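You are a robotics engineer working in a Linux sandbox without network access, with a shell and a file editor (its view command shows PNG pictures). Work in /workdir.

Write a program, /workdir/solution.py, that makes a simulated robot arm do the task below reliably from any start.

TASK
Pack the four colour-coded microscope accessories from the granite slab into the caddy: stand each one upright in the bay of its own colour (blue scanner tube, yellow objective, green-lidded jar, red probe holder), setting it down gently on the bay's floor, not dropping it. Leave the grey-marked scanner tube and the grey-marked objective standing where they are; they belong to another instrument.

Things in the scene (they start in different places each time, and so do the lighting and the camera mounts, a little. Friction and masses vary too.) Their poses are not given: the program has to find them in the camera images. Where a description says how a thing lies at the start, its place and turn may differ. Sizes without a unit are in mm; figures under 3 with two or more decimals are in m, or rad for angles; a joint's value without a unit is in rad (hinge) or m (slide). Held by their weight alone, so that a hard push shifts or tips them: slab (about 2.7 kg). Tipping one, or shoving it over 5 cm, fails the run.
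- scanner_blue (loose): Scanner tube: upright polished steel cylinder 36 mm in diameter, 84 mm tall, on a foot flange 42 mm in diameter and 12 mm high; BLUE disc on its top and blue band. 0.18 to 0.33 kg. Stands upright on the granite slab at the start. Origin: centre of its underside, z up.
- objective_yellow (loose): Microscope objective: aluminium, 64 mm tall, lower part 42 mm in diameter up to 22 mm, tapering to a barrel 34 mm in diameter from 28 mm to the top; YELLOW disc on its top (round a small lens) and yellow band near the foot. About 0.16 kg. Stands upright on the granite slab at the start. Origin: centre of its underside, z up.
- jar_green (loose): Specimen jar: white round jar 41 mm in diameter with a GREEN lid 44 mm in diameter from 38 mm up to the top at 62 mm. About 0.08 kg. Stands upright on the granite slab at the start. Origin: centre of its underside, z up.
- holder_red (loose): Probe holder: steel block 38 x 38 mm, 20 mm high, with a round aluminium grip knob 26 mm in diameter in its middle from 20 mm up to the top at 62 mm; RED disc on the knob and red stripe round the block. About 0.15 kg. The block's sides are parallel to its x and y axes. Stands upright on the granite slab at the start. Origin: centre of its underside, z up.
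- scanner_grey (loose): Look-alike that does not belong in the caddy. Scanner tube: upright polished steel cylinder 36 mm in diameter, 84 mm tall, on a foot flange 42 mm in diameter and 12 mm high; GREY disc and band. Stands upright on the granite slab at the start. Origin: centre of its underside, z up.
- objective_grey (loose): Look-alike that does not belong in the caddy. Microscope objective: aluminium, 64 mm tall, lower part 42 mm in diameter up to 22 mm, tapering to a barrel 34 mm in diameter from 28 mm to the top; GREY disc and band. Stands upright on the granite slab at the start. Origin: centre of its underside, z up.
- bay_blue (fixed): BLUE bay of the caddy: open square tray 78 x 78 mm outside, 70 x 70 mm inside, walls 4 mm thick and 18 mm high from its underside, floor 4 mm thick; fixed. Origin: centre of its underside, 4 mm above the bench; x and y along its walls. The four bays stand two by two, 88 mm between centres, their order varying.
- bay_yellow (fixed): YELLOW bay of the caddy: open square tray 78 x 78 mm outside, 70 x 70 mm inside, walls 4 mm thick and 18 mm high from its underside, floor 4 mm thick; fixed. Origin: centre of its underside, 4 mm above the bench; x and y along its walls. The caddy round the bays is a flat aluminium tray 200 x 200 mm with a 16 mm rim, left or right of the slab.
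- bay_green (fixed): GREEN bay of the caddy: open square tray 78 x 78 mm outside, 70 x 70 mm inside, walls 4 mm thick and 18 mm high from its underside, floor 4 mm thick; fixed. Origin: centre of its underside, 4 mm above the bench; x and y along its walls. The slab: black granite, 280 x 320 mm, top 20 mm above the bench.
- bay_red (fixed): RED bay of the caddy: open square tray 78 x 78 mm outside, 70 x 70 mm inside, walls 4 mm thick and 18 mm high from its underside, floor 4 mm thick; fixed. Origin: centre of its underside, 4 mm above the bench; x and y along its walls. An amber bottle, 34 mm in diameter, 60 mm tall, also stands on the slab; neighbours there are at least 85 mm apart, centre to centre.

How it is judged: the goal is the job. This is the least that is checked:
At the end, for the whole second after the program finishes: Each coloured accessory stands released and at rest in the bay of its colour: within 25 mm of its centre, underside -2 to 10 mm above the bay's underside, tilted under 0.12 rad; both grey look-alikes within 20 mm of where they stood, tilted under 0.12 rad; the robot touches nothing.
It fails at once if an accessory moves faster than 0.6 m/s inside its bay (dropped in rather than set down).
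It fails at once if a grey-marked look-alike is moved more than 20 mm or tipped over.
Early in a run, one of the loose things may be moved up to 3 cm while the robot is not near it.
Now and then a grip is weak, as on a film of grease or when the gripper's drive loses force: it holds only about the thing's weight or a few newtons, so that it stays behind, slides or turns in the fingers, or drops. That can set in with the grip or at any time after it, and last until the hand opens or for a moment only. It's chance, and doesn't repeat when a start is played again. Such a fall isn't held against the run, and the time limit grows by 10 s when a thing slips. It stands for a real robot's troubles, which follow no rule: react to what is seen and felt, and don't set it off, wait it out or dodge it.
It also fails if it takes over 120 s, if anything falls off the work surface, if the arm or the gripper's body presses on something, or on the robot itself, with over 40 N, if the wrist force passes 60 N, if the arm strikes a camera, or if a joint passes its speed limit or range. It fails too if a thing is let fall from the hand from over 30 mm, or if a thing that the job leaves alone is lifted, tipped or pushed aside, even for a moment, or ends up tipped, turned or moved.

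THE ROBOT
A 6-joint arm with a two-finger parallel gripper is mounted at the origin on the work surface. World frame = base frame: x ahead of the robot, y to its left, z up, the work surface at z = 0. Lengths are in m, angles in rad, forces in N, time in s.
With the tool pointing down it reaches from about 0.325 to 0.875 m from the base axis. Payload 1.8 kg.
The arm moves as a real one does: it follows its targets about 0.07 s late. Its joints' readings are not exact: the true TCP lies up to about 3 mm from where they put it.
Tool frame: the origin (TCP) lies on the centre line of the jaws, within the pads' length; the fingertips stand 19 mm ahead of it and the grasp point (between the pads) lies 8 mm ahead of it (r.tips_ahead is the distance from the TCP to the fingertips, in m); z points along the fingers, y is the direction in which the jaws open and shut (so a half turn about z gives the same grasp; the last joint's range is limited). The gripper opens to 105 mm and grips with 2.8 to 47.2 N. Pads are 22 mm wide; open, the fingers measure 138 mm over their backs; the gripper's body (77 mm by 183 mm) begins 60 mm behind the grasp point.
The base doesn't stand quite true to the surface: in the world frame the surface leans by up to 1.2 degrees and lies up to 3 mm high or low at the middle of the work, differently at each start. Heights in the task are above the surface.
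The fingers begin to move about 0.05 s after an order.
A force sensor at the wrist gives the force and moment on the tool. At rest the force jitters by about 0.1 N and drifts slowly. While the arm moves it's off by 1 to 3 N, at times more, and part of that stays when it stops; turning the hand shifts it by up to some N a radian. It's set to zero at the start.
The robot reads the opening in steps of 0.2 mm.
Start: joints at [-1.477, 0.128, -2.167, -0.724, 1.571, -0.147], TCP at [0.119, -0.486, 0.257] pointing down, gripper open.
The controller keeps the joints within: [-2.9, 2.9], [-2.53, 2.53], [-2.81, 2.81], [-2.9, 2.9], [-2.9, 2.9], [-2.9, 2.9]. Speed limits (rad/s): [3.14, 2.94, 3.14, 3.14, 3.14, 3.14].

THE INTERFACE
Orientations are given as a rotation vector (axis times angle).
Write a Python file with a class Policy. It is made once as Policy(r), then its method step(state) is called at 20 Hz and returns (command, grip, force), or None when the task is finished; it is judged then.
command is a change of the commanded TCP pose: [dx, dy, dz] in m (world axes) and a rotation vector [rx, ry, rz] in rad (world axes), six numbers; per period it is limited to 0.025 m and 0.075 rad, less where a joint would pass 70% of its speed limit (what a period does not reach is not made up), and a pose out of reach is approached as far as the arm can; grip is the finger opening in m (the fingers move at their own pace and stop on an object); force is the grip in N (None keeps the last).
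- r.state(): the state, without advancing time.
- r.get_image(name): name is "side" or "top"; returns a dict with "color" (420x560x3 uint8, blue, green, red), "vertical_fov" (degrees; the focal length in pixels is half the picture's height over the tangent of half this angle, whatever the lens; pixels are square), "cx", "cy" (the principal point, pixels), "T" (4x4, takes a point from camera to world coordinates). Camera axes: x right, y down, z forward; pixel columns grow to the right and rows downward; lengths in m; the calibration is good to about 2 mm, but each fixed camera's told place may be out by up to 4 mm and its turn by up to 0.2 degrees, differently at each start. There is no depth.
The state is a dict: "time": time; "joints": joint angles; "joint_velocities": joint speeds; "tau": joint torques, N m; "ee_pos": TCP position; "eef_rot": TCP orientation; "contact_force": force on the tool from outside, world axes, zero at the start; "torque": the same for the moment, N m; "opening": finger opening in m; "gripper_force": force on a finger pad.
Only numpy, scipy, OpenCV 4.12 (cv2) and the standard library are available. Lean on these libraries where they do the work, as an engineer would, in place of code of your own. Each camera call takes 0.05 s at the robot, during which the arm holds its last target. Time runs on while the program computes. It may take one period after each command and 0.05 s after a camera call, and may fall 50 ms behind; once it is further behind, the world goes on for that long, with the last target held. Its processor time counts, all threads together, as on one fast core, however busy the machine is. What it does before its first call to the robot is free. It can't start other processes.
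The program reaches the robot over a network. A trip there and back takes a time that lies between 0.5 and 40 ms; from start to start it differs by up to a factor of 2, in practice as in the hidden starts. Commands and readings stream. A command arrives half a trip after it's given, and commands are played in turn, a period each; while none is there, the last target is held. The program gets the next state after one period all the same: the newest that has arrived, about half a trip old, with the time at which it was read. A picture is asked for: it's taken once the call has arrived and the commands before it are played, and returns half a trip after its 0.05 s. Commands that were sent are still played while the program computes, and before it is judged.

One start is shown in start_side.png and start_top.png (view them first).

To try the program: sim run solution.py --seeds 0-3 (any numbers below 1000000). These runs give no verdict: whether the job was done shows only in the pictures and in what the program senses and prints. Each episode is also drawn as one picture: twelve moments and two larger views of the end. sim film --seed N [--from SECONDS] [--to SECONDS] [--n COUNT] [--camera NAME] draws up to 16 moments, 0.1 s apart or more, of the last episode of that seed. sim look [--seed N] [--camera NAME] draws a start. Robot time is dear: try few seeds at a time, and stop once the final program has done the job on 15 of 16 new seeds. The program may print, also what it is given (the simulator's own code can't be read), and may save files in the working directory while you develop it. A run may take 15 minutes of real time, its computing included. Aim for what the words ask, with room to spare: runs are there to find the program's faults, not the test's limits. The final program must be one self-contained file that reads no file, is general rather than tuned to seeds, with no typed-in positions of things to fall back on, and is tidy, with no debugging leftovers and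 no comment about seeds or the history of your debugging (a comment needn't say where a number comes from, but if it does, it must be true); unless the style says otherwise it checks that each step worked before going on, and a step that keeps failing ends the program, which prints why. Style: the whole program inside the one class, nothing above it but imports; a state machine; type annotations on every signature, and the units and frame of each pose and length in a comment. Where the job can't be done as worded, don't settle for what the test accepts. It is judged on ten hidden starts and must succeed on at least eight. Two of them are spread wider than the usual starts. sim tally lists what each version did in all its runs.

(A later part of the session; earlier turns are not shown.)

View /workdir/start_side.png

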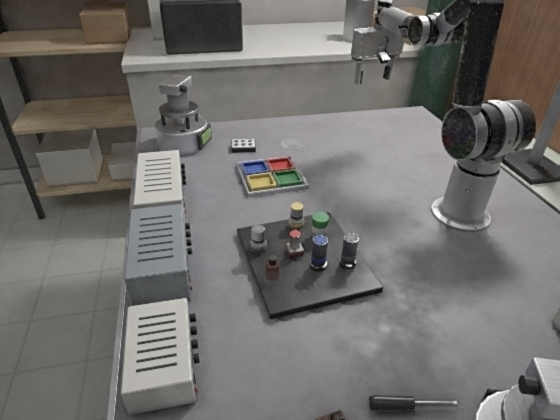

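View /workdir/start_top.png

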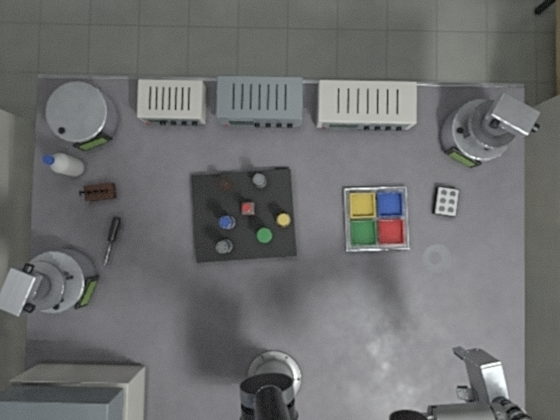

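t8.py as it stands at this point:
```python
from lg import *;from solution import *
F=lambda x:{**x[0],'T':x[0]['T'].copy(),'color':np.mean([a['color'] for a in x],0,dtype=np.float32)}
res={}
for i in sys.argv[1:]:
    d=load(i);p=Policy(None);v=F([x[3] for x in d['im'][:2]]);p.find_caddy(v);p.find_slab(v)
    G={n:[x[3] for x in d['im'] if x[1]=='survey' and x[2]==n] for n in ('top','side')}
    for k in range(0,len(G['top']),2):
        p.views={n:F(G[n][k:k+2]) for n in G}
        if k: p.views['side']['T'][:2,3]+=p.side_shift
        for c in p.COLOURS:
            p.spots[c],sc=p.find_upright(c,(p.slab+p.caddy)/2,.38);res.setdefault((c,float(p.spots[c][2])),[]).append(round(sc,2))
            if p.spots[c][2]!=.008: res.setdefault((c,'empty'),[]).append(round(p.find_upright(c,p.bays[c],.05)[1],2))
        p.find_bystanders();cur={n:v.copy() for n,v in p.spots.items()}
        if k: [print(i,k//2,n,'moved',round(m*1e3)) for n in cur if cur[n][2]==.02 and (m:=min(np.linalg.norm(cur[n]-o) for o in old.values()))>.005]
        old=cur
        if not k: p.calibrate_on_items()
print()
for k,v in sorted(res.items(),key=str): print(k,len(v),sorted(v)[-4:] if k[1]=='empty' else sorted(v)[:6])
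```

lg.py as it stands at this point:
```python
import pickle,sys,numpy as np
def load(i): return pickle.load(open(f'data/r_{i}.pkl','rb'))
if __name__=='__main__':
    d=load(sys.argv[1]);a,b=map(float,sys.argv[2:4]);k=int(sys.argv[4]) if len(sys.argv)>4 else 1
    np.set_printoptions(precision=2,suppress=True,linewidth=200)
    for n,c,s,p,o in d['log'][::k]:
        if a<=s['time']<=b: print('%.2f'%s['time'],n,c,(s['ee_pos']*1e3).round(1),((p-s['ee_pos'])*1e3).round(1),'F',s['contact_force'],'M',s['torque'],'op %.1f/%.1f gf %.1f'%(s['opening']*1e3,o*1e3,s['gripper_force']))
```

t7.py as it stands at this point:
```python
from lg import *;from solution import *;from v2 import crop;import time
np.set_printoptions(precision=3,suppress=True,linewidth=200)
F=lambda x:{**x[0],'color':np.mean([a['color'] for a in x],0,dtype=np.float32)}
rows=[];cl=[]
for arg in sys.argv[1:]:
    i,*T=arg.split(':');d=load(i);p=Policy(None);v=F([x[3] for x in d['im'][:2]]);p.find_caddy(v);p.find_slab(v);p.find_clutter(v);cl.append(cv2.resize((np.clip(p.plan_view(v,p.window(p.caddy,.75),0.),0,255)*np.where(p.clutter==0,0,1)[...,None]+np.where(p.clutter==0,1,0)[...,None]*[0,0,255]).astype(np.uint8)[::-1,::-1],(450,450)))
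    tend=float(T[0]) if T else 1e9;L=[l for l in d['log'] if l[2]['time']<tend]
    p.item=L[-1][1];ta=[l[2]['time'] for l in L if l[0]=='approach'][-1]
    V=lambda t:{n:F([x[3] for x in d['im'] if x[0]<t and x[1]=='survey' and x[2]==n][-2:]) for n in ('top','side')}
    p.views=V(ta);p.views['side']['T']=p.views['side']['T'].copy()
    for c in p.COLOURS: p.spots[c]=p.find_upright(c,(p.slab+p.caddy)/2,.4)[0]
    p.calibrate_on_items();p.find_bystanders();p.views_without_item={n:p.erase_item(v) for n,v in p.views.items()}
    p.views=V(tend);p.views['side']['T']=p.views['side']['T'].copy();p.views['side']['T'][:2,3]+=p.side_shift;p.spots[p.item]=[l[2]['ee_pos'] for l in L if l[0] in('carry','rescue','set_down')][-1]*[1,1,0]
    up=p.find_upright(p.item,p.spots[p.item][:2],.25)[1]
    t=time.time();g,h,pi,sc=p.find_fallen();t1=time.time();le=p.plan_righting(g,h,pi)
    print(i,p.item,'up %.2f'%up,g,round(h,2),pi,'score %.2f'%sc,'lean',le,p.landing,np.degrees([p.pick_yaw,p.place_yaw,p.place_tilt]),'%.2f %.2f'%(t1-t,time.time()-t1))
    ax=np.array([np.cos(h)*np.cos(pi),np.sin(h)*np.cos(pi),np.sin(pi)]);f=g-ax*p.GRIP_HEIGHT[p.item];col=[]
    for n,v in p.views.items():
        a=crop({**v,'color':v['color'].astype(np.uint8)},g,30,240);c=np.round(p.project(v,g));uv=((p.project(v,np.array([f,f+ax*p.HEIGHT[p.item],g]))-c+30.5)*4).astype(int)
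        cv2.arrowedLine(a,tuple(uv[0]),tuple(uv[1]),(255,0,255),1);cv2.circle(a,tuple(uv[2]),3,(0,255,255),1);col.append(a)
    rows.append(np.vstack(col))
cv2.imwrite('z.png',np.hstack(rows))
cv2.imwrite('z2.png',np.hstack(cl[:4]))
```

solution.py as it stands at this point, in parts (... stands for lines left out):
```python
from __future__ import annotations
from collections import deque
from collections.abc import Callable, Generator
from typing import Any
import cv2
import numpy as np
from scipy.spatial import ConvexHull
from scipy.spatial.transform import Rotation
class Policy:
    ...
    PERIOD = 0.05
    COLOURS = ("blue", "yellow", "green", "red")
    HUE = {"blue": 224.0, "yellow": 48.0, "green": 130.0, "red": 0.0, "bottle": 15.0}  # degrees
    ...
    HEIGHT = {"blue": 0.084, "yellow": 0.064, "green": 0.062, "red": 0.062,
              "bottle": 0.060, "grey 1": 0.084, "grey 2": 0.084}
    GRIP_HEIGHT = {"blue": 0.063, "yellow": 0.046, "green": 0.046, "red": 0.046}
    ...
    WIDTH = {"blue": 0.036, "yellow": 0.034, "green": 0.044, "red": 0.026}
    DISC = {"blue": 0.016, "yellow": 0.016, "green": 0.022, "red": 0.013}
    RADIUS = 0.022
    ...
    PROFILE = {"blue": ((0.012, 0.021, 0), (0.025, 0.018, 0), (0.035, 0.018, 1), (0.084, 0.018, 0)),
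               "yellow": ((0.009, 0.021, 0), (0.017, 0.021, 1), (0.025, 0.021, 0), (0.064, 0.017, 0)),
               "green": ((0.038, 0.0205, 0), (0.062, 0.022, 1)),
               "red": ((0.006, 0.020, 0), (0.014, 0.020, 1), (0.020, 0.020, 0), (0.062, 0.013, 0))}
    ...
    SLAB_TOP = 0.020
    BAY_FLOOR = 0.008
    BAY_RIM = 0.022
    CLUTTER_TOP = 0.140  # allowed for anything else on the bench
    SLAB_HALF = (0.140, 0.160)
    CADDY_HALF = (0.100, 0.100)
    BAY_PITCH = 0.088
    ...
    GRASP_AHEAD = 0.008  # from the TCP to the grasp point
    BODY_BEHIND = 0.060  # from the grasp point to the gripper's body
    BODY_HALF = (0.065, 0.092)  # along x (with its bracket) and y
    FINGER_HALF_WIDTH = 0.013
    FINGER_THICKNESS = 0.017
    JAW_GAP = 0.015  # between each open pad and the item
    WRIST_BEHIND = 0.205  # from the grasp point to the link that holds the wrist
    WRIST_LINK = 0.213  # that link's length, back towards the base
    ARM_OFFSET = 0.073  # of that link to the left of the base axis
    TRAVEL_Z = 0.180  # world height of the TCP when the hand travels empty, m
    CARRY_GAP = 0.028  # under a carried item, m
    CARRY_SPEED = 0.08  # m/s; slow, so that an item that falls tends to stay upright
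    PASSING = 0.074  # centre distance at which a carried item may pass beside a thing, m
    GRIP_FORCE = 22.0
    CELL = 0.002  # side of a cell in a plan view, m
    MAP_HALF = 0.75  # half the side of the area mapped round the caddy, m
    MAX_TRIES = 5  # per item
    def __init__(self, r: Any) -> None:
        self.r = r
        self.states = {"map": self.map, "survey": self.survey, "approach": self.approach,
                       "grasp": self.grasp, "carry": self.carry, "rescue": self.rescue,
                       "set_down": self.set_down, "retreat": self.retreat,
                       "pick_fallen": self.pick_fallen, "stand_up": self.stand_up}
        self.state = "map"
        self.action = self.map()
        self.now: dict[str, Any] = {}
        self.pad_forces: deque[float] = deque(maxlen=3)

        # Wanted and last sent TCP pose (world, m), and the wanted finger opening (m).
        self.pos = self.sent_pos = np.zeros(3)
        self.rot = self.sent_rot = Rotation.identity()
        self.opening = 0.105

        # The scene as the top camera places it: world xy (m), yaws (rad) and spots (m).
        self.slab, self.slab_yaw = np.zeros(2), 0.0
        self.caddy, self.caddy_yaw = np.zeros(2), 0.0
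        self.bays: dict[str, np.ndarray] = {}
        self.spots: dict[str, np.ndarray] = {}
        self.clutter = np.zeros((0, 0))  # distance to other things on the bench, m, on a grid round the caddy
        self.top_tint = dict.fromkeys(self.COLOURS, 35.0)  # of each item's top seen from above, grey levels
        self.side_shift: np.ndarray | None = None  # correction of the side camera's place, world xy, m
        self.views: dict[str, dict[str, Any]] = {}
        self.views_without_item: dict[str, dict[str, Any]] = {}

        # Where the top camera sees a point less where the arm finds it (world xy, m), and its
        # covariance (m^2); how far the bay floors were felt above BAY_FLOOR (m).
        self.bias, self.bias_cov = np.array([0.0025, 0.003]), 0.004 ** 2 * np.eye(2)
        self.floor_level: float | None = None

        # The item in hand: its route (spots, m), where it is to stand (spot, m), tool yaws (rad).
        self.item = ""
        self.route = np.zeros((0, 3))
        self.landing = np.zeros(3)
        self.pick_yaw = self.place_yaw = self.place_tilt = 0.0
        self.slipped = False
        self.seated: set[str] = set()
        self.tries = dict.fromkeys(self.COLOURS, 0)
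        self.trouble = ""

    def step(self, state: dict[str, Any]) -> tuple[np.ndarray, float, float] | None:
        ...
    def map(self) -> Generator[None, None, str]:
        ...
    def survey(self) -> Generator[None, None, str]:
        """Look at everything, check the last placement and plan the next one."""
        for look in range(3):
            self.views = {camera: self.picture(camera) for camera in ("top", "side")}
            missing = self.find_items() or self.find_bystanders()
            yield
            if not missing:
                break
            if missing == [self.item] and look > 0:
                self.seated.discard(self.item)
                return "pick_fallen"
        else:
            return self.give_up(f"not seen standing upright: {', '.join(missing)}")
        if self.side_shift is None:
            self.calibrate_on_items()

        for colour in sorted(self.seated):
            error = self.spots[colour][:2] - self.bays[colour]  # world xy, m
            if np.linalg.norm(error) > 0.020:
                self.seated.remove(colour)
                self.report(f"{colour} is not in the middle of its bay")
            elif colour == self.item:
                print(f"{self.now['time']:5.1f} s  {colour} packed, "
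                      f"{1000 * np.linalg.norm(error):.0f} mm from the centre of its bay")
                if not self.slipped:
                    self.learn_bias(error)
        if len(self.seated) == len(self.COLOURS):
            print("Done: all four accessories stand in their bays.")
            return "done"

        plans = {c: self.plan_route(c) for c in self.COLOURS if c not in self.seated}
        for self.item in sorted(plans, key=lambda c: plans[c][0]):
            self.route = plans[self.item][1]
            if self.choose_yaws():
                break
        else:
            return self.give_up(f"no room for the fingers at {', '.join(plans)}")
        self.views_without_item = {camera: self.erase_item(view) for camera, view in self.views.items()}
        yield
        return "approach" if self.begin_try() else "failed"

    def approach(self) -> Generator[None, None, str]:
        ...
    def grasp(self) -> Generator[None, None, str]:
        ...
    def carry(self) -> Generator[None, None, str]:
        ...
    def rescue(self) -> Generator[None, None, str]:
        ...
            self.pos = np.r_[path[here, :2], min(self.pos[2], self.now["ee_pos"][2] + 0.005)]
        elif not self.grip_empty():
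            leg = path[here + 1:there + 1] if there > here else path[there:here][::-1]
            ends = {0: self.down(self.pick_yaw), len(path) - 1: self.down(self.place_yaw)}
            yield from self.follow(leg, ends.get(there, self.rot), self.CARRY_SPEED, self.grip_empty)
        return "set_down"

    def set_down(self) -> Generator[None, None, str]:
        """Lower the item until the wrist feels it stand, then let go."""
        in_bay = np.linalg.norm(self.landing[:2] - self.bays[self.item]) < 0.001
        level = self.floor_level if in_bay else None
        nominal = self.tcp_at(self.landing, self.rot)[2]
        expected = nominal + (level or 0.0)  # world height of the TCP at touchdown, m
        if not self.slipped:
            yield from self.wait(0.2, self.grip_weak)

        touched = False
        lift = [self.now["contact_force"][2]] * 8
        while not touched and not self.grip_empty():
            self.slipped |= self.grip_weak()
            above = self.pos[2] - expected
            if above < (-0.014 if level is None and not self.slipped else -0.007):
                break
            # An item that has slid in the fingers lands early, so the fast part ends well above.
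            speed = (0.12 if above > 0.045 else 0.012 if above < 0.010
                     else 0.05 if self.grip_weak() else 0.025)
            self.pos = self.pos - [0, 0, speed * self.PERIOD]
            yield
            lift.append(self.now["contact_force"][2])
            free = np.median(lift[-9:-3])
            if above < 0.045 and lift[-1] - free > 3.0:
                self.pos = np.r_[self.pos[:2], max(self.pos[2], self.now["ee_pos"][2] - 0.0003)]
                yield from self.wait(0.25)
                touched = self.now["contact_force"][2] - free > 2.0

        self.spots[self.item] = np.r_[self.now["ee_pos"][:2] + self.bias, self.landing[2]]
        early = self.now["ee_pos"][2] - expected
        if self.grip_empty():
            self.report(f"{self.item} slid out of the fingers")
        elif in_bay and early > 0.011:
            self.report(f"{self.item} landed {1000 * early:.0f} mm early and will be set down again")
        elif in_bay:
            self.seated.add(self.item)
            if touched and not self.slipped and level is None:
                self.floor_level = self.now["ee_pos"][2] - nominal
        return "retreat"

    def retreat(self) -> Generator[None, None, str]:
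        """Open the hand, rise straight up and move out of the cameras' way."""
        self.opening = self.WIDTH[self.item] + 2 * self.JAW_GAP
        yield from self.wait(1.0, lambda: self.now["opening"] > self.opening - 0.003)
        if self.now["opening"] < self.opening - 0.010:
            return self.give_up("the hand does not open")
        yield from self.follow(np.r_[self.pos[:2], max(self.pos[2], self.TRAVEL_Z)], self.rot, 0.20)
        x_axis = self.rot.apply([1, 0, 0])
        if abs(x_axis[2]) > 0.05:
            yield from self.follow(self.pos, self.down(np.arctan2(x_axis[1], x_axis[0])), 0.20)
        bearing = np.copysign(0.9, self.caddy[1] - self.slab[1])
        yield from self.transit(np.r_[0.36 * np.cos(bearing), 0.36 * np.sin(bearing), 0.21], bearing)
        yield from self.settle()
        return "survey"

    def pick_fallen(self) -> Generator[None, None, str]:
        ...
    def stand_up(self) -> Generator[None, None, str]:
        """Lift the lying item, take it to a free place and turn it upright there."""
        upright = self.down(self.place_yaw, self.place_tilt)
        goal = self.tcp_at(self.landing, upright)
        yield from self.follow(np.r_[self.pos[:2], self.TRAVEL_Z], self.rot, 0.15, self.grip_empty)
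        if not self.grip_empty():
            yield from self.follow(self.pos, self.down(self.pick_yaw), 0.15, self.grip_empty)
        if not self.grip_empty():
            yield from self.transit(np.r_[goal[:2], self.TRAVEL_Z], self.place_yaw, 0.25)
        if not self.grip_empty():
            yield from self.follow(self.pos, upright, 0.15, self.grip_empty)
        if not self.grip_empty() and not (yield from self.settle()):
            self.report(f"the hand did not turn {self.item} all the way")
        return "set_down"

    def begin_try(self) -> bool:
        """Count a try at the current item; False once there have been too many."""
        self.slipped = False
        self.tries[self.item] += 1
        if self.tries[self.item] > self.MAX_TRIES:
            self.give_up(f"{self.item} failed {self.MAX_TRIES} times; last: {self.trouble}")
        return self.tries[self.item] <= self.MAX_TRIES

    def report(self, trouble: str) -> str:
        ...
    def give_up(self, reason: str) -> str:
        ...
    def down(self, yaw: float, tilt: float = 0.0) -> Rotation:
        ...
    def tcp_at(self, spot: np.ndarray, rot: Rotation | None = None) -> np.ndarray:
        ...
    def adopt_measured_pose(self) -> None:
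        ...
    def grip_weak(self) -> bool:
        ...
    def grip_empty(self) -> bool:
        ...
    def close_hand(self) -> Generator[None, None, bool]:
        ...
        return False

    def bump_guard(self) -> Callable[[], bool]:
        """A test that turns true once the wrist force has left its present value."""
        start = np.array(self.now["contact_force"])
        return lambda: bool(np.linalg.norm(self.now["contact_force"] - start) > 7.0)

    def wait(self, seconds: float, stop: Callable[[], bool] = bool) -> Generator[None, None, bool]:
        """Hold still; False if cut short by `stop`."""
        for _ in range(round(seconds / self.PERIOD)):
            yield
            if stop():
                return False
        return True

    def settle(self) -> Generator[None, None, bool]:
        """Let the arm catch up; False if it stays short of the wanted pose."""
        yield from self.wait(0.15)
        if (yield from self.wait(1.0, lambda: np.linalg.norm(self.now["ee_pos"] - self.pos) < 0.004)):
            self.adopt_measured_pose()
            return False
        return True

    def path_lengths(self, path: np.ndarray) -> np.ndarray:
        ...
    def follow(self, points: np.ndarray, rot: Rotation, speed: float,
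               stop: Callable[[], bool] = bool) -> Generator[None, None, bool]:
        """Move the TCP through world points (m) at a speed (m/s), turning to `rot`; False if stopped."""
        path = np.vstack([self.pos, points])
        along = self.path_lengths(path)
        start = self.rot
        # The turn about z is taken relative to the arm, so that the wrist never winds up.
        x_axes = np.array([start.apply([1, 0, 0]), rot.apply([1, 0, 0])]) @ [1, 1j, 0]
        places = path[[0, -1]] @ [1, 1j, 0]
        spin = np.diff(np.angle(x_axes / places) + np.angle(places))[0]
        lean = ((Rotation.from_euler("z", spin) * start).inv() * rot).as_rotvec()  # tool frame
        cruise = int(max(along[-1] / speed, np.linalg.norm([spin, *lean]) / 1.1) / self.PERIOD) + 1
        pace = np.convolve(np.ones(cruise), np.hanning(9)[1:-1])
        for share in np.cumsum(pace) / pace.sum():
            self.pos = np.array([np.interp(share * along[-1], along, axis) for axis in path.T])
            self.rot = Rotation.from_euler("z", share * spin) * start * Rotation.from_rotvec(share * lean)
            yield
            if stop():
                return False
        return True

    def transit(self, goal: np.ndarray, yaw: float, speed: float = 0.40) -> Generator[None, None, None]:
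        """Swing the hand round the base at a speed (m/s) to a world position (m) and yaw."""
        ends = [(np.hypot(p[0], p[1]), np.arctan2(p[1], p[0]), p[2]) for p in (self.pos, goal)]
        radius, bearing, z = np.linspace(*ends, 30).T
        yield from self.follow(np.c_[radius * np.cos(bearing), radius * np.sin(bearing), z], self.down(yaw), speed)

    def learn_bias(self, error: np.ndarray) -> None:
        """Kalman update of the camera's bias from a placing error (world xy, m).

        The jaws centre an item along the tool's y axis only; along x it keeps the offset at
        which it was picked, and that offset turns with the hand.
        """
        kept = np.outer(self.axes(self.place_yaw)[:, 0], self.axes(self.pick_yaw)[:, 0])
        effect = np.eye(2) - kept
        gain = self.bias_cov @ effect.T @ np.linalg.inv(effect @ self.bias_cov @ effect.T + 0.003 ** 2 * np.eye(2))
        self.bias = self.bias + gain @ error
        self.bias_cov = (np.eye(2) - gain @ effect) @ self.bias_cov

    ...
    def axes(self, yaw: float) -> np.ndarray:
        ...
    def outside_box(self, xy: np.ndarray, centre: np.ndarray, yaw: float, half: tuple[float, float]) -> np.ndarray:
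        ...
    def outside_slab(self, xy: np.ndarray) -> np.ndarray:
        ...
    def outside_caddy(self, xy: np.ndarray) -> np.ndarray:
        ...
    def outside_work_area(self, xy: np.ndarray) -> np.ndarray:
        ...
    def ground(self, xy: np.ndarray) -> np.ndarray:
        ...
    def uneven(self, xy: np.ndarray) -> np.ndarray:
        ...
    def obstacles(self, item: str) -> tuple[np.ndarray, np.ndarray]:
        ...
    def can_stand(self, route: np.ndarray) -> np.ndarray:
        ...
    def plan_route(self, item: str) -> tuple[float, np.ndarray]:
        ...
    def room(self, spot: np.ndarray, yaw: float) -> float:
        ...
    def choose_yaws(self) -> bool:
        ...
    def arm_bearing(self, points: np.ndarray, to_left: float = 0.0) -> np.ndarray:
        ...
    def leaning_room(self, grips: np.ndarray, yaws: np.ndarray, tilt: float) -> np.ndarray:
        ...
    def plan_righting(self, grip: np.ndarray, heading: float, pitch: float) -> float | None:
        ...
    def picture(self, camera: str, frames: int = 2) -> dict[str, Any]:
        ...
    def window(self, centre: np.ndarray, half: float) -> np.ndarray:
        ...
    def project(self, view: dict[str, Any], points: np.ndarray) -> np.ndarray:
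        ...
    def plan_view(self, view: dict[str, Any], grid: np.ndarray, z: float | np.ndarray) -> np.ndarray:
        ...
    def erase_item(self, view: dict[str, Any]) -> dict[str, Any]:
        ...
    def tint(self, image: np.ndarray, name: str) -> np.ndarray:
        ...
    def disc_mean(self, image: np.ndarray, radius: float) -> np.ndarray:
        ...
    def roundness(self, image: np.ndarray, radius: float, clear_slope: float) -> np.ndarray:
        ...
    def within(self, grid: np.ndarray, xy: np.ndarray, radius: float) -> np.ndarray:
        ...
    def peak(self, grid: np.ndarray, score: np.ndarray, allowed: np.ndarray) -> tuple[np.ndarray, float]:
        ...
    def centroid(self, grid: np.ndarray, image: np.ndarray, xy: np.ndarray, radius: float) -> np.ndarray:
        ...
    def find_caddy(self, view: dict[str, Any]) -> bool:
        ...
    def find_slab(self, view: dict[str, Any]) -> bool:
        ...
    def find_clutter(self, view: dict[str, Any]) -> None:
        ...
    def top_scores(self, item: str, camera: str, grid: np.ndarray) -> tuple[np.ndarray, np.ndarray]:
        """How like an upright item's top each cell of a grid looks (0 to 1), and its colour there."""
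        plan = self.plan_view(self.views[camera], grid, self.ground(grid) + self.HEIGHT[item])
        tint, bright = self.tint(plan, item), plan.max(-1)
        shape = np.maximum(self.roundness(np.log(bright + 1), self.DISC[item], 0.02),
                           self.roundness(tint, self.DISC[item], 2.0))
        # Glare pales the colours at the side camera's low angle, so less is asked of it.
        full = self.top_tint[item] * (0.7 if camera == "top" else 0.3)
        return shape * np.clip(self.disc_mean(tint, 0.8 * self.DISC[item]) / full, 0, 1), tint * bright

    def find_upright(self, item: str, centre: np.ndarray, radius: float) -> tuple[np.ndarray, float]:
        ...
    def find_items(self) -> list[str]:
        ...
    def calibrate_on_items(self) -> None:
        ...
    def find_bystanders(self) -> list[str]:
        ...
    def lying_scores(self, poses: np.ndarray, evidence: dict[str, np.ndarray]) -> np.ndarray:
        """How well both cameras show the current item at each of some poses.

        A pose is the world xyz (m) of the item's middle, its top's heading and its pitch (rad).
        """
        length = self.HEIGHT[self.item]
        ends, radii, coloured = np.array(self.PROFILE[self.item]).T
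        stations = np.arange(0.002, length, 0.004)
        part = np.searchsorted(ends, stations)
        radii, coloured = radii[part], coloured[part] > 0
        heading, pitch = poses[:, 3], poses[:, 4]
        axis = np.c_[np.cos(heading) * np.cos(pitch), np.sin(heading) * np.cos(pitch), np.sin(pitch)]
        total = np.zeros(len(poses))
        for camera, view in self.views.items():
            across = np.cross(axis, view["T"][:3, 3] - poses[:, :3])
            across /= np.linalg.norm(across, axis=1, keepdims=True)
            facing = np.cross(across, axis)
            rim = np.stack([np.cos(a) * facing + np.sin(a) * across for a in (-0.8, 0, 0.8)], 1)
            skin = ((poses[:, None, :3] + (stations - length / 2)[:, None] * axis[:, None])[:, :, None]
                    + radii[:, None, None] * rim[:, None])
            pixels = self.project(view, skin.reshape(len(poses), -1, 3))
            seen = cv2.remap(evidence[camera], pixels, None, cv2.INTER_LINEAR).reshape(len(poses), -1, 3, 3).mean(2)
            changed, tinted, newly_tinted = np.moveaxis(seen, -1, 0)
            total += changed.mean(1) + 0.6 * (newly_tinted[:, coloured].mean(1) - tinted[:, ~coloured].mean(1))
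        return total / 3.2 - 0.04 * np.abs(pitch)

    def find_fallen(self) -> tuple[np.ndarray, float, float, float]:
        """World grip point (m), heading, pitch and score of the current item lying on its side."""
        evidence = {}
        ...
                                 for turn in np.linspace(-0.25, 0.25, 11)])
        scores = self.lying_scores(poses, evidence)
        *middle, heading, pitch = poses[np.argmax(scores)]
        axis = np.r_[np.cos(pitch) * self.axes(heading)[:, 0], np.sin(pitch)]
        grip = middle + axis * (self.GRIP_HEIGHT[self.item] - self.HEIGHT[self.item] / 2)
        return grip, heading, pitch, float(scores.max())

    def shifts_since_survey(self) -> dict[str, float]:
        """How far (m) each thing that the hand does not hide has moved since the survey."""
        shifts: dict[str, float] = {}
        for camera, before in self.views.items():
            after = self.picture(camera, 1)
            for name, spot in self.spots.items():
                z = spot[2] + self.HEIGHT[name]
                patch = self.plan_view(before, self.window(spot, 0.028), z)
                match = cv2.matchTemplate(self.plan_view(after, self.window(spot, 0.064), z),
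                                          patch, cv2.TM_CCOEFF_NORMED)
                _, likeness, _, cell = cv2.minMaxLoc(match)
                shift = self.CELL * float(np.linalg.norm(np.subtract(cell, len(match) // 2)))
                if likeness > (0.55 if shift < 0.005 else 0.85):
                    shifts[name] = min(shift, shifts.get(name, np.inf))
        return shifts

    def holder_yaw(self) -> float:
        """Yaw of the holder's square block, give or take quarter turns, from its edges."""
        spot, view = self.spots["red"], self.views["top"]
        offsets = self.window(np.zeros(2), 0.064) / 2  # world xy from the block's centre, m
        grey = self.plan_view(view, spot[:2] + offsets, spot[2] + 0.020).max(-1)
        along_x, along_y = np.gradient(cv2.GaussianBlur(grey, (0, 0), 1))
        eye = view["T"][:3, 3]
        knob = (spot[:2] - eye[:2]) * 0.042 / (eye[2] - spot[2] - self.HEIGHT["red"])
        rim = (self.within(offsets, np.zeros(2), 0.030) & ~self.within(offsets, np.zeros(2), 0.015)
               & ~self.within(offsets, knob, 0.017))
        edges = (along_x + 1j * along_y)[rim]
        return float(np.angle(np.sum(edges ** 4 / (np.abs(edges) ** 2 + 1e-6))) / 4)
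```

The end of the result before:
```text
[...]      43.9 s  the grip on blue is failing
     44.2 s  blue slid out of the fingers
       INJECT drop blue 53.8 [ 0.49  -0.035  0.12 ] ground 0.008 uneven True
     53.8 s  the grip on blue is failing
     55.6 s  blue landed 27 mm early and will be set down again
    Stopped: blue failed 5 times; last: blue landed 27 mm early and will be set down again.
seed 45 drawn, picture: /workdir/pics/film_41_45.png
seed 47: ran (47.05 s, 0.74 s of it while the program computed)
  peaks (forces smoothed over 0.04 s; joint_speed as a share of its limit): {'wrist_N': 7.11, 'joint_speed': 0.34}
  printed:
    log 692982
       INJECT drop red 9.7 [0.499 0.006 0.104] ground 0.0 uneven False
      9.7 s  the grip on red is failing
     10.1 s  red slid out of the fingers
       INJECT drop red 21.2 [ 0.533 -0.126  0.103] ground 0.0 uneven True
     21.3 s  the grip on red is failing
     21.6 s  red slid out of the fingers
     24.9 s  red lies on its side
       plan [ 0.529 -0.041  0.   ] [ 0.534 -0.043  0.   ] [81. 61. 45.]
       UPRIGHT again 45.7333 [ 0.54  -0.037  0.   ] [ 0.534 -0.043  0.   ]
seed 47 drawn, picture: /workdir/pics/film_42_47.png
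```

```bash
cd /workdir; python3 - <<'E'
s=open('solution.py').read()
def rep(a,b,n=1):
    global s
    assert s.count(a)>=1,a
    s=s.replace(a,b)
rep("""            across = np.cross(axis, view["T"][:3, 3] - poses[:, :3])
""","""            to_eye = view["T"][:3, 3] - poses[:, :3]
            across = np.cross(axis, to_eye)
""")
rep("""tinted[:, ~coloured].mean(1))
""","""tinted[:, ~coloured].mean(1))
            # The end that faces the camera shows colour only if it is the top.
            top_on = (axis * to_eye).sum(1) / np.linalg.norm(to_eye, axis=1)
            end = self.project(view, poses[:, :3] + np.sign(top_on)[:, None] * axis * length / 2)
            total += 0.4 * top_on * (cv2.remap(evidence[camera], end[:, None], None, cv2.INTER_LINEAR)[:, 0, 2] - 0.3)
""")
rep("""        plan = self.plan_view(self.views[camera], grid, self.ground(grid) + self.HEIGHT[item])
""","""        # From the side the jar's lid is a coloured drum, whose middle lies below its top.
        height = self.HEIGHT[item] - (0.010 if (item, camera) == ("green", "side") else 0.0)
        plan = self.plan_view(self.views[camera], grid, self.ground(grid) + height)
""")
rep("""        if (yield from self.wait(1.0, lambda: np.linalg.norm(self.now["ee_pos"] - self.pos) < 0.004)):
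            self.adopt_measured_pose()
            return False
        return True
""","""        for _ in range(20):
            turn = (Rotation.from_rotvec(self.now["eef_rot"]) * self.rot.inv()).magnitude()
            if np.linalg.norm(self.now["ee_pos"] - self.pos) < 0.004 and turn < 0.02:
                return True
            yield
        self.adopt_measured_pose()
        return False
""")
a=s.index("        plans = {c:");b=s.index("        self.views_without_item = {camera")
s=s[:a]+'''        plans = {colour: self.plan_route(colour) for colour in self.COLOURS if colour not in self.seated}
        for colour in sorted(plans, key=lambda c: plans[c][0]):
            self.item, self.route = colour, plans[colour][1]
            if self.choose_yaws():
                break
        else:
            return self.give_up(f"no room for the fingers at {', '.join(plans)}")
'''+s[b:]
a=s.index("    def set_down(");b=s.index("    def retreat(")
s=s[:a]+'''    def set_down(self) -> Generator[None, None, str]:
        """Lower the item until the wrist feels it stand."""
        in_bay = np.linalg.norm(self.landing[:2] - self.bays[self.item]) < 0.001
        nominal = self.tcp_at(self.landing, self.rot)[2]  # world height of the TCP at touchdown, m
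        expected = nominal + (min(self.floor_levels, default=0.0) if in_bay else 0.0)
        if not self.slipped:
            yield from self.wait(0.2, self.grip_weak)

        touched = False
        support = [self.now["contact_force"][2]] * 8
        while not touched and not self.grip_empty():
            self.slipped |= self.grip_weak()
            above = self.pos[2] - expected
            if above < -0.007 and (self.slipped or self.pos[2] < nominal - 0.014):
                self.slipped = True  # it stands by now, and the fingers are sliding down it
                break
            # An item that has slid in the fingers lands early, so the fast part ends well above.
            if above > 0.045:
                speed = 0.12
            elif above > 0.010:
                speed = 0.04 if self.grip_weak() else 0.025
            else:
                speed = 0.012
            self.pos = self.pos - [0, 0, speed * self.PERIOD]
            yield
            support.append(self.now["contact_force"][2])
            hanging = np.median(support[-9:-3])
            if above < 0.045 and support[-1] - hanging > 3.0:
                self.pos = np.r_[self.pos[:2], max(self.pos[2], self.now["ee_pos"][2] - 0.0003)]
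                yield from self.wait(0.25)
                touched = self.now["contact_force"][2] - hanging > 2.0

        self.spots[self.item] = np.r_[self.now["ee_pos"][:2] + self.bias, self.landing[2]]
        early = self.now["ee_pos"][2] - expected
        if self.grip_empty():
            self.report(f"{self.item} slid out of the fingers")
        elif in_bay and early > (0.013 if self.item in self.landed_early else 0.010):
            self.landed_early.add(self.item)
            self.report(f"{self.item} landed {1000 * early:.0f} mm early and will be set down again")
        elif in_bay:
            self.seated.add(self.item)
            if not self.slipped:
                self.floor_levels.append(self.now["ee_pos"][2] - nominal)
        return "retreat"

'''+s[b:]
rep("self.floor_level: float | None = None","self.floor_levels: list[float] = []")
rep("""        self.seated: set[str] = set()
""","""        self.seated: set[str] = set()
        self.landed_early: set[str] = set()
""")
a=s.index("        yield from self.follow(np.r_[self.pos[:2], self.TRAVEL_Z], self.rot, 0.15, self.grip_empty)");b=s.index("    def begin_try(")
s=s[:a]+'''        over = np.r_[goal[:2], self.TRAVEL_Z]
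        held = ((yield from self.follow(np.r_[self.pos[:2], self.TRAVEL_Z], self.rot, 0.15, self.grip_empty))
                and (yield from self.follow(self.pos, self.down(self.pick_yaw), 0.15, self.grip_empty))
                and (yield from self.transit(over, self.place_yaw, 0.25, self.grip_empty)))
        for _ in range(2 if held else 0):
            if not (yield from self.follow(over, upright, 0.15, self.grip_empty)) or (yield from self.settle()):
                break
            self.report(f"the hand did not turn {self.item} all the way")
        return "set_down"

'''+s[b:]
a=s.index("    def transit(");b=s.index("    def learn_bias(")
s=s[:a]+'''    def transit(self, goal: np.ndarray, yaw: float, speed: float = 0.40,
                stop: Callable[[], bool] | None = None) -> Generator[None, None, bool]:
        """Swing the hand round the base at a speed (m/s) to a world position (m) and yaw; False if stopped."""
        ends = [(np.hypot(p[0], p[1]), np.arctan2(p[1], p[0]), p[2]) for p in (self.pos, goal)]
        radius, bearing, z = np.linspace(*ends, 30).T
        arc = np.c_[radius * np.cos(bearing), radius * np.sin(bearing), z]
        return (yield from self.follow(arc, self.down(yaw), speed, stop))

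'''+s[b:]
rep("stop: Callable[[], bool] = bool","stop: Callable[[], bool] | None = None")
rep("if stop():","if stop and stop():")
open('solution.py','w').write(s)
t=open('t7.py').read()
t=t.replace("ta=[l[2]['time'] for l in L if l[0]=='approach'][-1]","tc=[l[2]['time'] for l in L if l[0]=='carry'][-1];ta=[l[2]['time'] for l in L if l[0]=='approach' and l[2]['time']<tc][-1]")
open('t7.py','w').write(t)
E
python3 t8.py 217556 307889 516753 499509 710208 846377 605884 47491 776429 134784 212767 345346 | grep green;python3 t7.py 674614 694134 5197795008 23271:26.0 656060:13 5197794969 98344 455600:13.5 5197830960 635746 963293:12.95 832342 56028| cut -c1-90
cat > t9.py <<'E'
from lg import *;from solution import *
F=lambda x:{**x[0],'T':x[0]['T'].copy(),'color':np.mean([a['color'] for a in x],0,dtype=np.float32)}
d=load(118399);p=Policy(None);v=F([x[3] for x in d['im'][:2]]);p.find_caddy(v);p.find_slab(v)
G=lambda st,n:[x[3] for x in d['im'] if x[1]==st and x[2]==n]
for k in range(1,4):
    p.views={n:F(G('survey',n)[2*k:2*k+2]) for n in ('top','side')}
    for c in p.COLOURS: p.spots[c]=p.find_upright(c,(p.slab+p.caddy)/2,.4)[0]
    p.find_bystanders();p.picture=lambda n,f:F([G('approach',n)[k+1]]);print(p.spots['blue'],{k:round(v*1e3) for k,v in p.shifts_since_survey().items()})
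E
python3 t9.py; python3 -c "
import cv2,numpy as np
a=cv2.imread('z.png');cv2.imwrite('z.png',np.vstack([a[:,:1680],np.pad(a[:,1680:],((0,0),(0,240),(0,0)))]))"
```

View /workdir/z.png

```text
('green', 'empty') 31 [0.61, 0.62, 0.63, 0.65]
('green', 0.008) 31 [0.77, 0.77, 0.77, 0.85, 0.9, 0.91]
('green', 0.02) 31 [0.94, 0.94, 0.94, 0.94, 0.95, 0.95]
674614 yellow up 0.52 [0.602 0.06  0.044] 1.37 0.6 score 0.80 lean -0.4363323129985824 [0.
694134 yellow up 0.56 [ 0.5   -0.162  0.02 ] 0.0 0.0 score 0.78 lean None [0. 0. 0.] [0. 0
5197795008 yellow up 0.51 [0.637 0.109 0.02 ] 1.41 0.0 score 0.87 lean None [0. 0. 0.] [0.
23271 blue up 0.67 [ 0.523 -0.016  0.02 ] 1.73 0.0 score 0.69 lean -0.20943951023931956 [ 
656060 yellow up 0.50 [ 0.361 -0.112  0.02 ] 3.98 0.0 score 0.71 lean 0.0 [ 0.527 -0.084  
5197794969 red up 0.75 [0.64  0.323 0.042] 4.5 0.0 score 0.60 lean -0.7853981633974483 [0.
98344 yellow up 0.42 [0.379 0.03  0.04 ] 4.24 0.0 score 0.80 lean None [0. 0. 0.] [0. 0. 0
455600 green up 0.74 [ 0.558 -0.146  0.042] 4.55 0.0 score 0.75 lean 0.7853981633974483 [ 
5197830960 blue up 0.45 [ 0.734 -0.069  0.02 ] 0.05 0.0 score 0.77 lean -0.209439510239319
635746 green up 0.61 [0.676 0.081 0.02 ] 5.86 0.0 score 0.83 lean -0.4363323129985824 [0.3
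963293 red up 0.45 [ 0.705 -0.067  0.02 ] 4.97 0.0 score 0.68 lean 0.0 [ 0.687 -0.039  0. 
832342 green up 0.72 [0.781 0.198 0.02 ] 1.42 0.0 score 0.80 lean None [0. 0. 0.] [0. 0. 0
56028 blue up 0.36 [0.31  0.009 0.02 ] 4.25 0.0 score 0.70 lean None [0. 0. 0.] [0. 0. 0.]
[0.38475709 0.0747519  0.        ] {'yellow': 0, 'green': 0, 'red': 0, 'bottle': 0, 'grey 1': 0, 'grey 2': 0}
[0.41003464 0.05504858 0.        ] {'yellow': 0, 'green': 0, 'red': 0, 'bottle': 0, 'grey 1': 0, 'grey 2': 0, 'blue': 0}
[0.45969571 0.02100954 0.        ] {'blue': 4, 'yellow': 0, 'green': 0, 'red': 0, 'bottle': 0, 'grey 1': 0, 'grey 2': 0}
```

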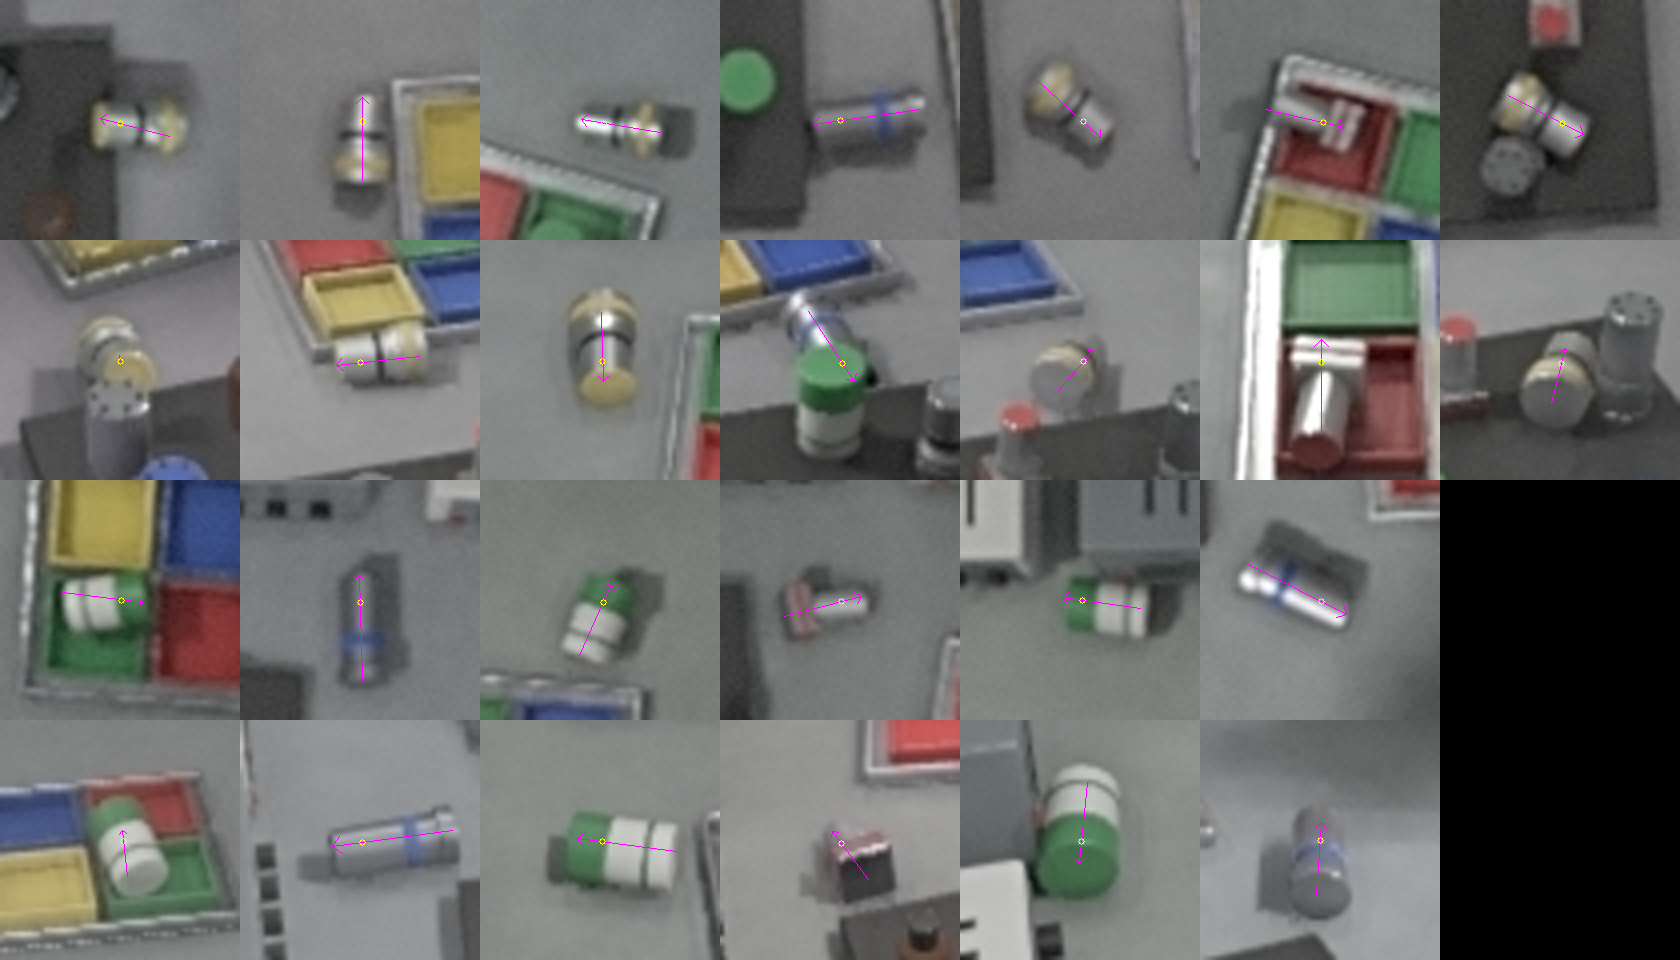

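```bash
cd /workdir; python3 - <<'E'
s=open('solution.py').read()
def rep(a,b,n=1):
    global s
    assert s.count(a)>=1,a
    s=s.replace(a,b)
rep("[:, 0, 2] - 0.3)","[:, 0, 1] - 0.3)")
rep("""        # From the side the jar's lid is a coloured drum, whose middle lies below its top.
        height = self.HEIGHT[item] - (0.010 if (item, camera) == ("green", "side") else 0.0)
        plan = self.plan_view(self.views[camera], grid, self.ground(grid) + height)
""","""        plan = self.plan_view(self.views[camera], grid, self.ground(grid) + self.HEIGHT[item])
""")
a=s.index("    def shifts_since_survey(");b=s.index("    def holder_yaw(")
s=s[:a]+'''    def shifts_since_survey(self) -> dict[str, float]:
        """How far (m) each thing that the hand does not hide has moved since the survey."""
        views = [(before, self.picture(camera, 1)) for camera, before in self.views.items()]
        shifts = {}
        for name, spot in self.spots.items():
            matches = []
            for before, after in views:
                patch, scene = (self.plan_view(view, self.window(spot, half), spot[2] + self.HEIGHT[name])
                                for view, half in ((before, 0.028), (after, 0.064)))
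                if name in self.COLOURS:
                    patch, scene = self.tint(patch, name), self.tint(scene, name)
                    if scene.max() < 0.3 * patch.max():
                        continue
                match = cv2.matchTemplate(scene, patch, cv2.TM_CCOEFF_NORMED)
                _, likeness, _, cell = cv2.minMaxLoc(match)
                matches.append((likeness, self.CELL * float(np.linalg.norm(np.subtract(cell, len(match) // 2)))))
            likeness, shift = max(matches, default=(0.0, 0.0))
            if likeness > (0.70 if name == self.item else 0.88):
                shifts[name] = shift
        return shifts

'''+s[b:]
open('solution.py','w').write(s)
E
python3 t7.py 674614 694134 5197795008 23271:26.0 656060:13 5197794969 98344 455600:13.5 5197830960 635746 963293:12.95 832342 56028| cut -c1-72
cat > t9.py <<'E'
from lg import *;from solution import *
F=lambda x:{**x[0],'T':x[0]['T'].copy(),'color':np.mean([a['color'] for a in x],0,dtype=np.float32)}
def run(i,off):
  d=load(i);p=Policy(None);v=F([x[3] for x in d['im'][:2]]);p.find_caddy(v);p.find_slab(v)
  G=lambda st,n:[x for x in d['im'] if x[1]==st and x[2]==n]
  for k in range(len(G('approach','top'))-off):
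    t=G('approach','top')[k][0];p.item=[l[1] for l in d['log'] if l[2]['time']>=t][0]
    p.views={n:F([x[3] for x in G('survey',n) if x[0]<t][-2:]) for n in ('top','side')}
    for c in p.COLOURS: p.spots[c]=p.find_upright(c,(p.slab+p.caddy)/2,.35)[0]
    p.find_bystanders();p.picture=lambda n,f:F([G('approach',n)[k+off][3]]);s=p.shifts_since_survey()
    print(p.item[0],round(s.get(p.item,-1)*1e3),'/',round(max([v for n,v in s.items() if n!=p.item]+[0])*1e3),len(s),end=' | ')
  print()
print('moved');run(118399,1);run(692982,1);print('still')
for i in sys.argv[1:]: run(i,0)
E
python3 t9.py 118399 217556 307889 516753 499509 710208 846377 605884 47491 776429 134784 212767 345346
```

```text
674614 yellow up 0.52 [0.602 0.06  0.044] 1.37 0.6 score 0.79 lean -0.43
694134 yellow up 0.57 [ 0.5   -0.164  0.02 ] 0.0 0.0 score 0.77 lean Non
5197795008 yellow up 0.51 [0.637 0.109 0.02 ] 1.41 0.0 score 0.87 lean N
23271 blue up 0.67 [ 0.533 -0.079  0.02 ] 4.82 0.0 score 0.72 lean -0.61
656060 yellow up 0.57 [ 0.359 -0.112  0.02 ] 4.03 0.0 score 0.70 lean No
5197794969 red up 0.75 [0.649 0.356 0.042] 1.31 0.0 score 0.63 lean -0.7
98344 yellow up 0.51 [0.376 0.031 0.04 ] 4.19 0.0 score 0.79 lean None [
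455600 green up 0.60 [ 0.558 -0.148  0.042] 4.55 0.0 score 0.74 lean 0.7
5197830960 blue up 0.45 [ 0.734 -0.069  0.02 ] 0.05 0.0 score 0.77 lean 
635746 green up 0.54 [0.676 0.081 0.02 ] 5.86 0.0 score 0.83 lean -0.436
963293 red up 0.46 [ 0.705 -0.069  0.02 ] 4.97 0.0 score 0.68 lean 0.0 [
832342 green up 0.58 [0.782 0.196 0.02 ] 1.37 0.0 score 0.81 lean None [
56028 blue up 0.35 [0.31  0.009 0.02 ] 4.25 0.0 score 0.70 lean None [0.
moved
b -1000 / 0 6 | b 32 / 0 7 | b -1000 / 0 6 | b 26 / 0 7 | 
r -1000 / 0 6 | 
still
b 0 / 0 7 | b 0 / 0 7 | b 0 / 0 7 | b 0 / 0 7 | b 0 / 0 7 | 
g 0 / 0 4 | y 0 / 8 7 | y 0 / 8 7 | b 0 / 0 7 | r 0 / 0 7 | 
g 0 / 0 7 | b 0 / 0 6 | r 0 / 0 6 | y 0 / 0 7 | 
r 0 / 0 6 | y 0 / 0 7 | b 0 / 2 7 | g 0 / 2 7 | 
b 0 / 0 7 | b 0 / 0 7 | r 0 / 0 7 | g 0 / 0 7 | y 0 / 0 7 | 
y 0 / 2 7 | r 0 / 0 6 | g 0 / 0 7 | b 0 / 0 7 | 
r 0 / 0 7 | g 0 / 0 7 | y 0 / 0 7 | b 0 / 0 7 | 
g 0 / 0 6 | r 0 / 0 6 | y 0 / 0 5 | b 0 / 0 5 | 
b 0 / 2 7 | y 0 / 0 7 | r 0 / 0 7 | g 0 / 0 7 | 
g 0 / 0 7 | r 0 / 0 7 | b 0 / 0 7 | y 0 / 0 7 | 
b 0 / 0 7 | y 0 / 3 7 | r 0 / 0 7 | g 0 / 0 6 | 
g 0 / 2 7 | 
y 0 / 2 7 | b 0 / 0 7 | r 0 / 0 6 | g 0 / 0 7 | g 0 / 0 7 |
```

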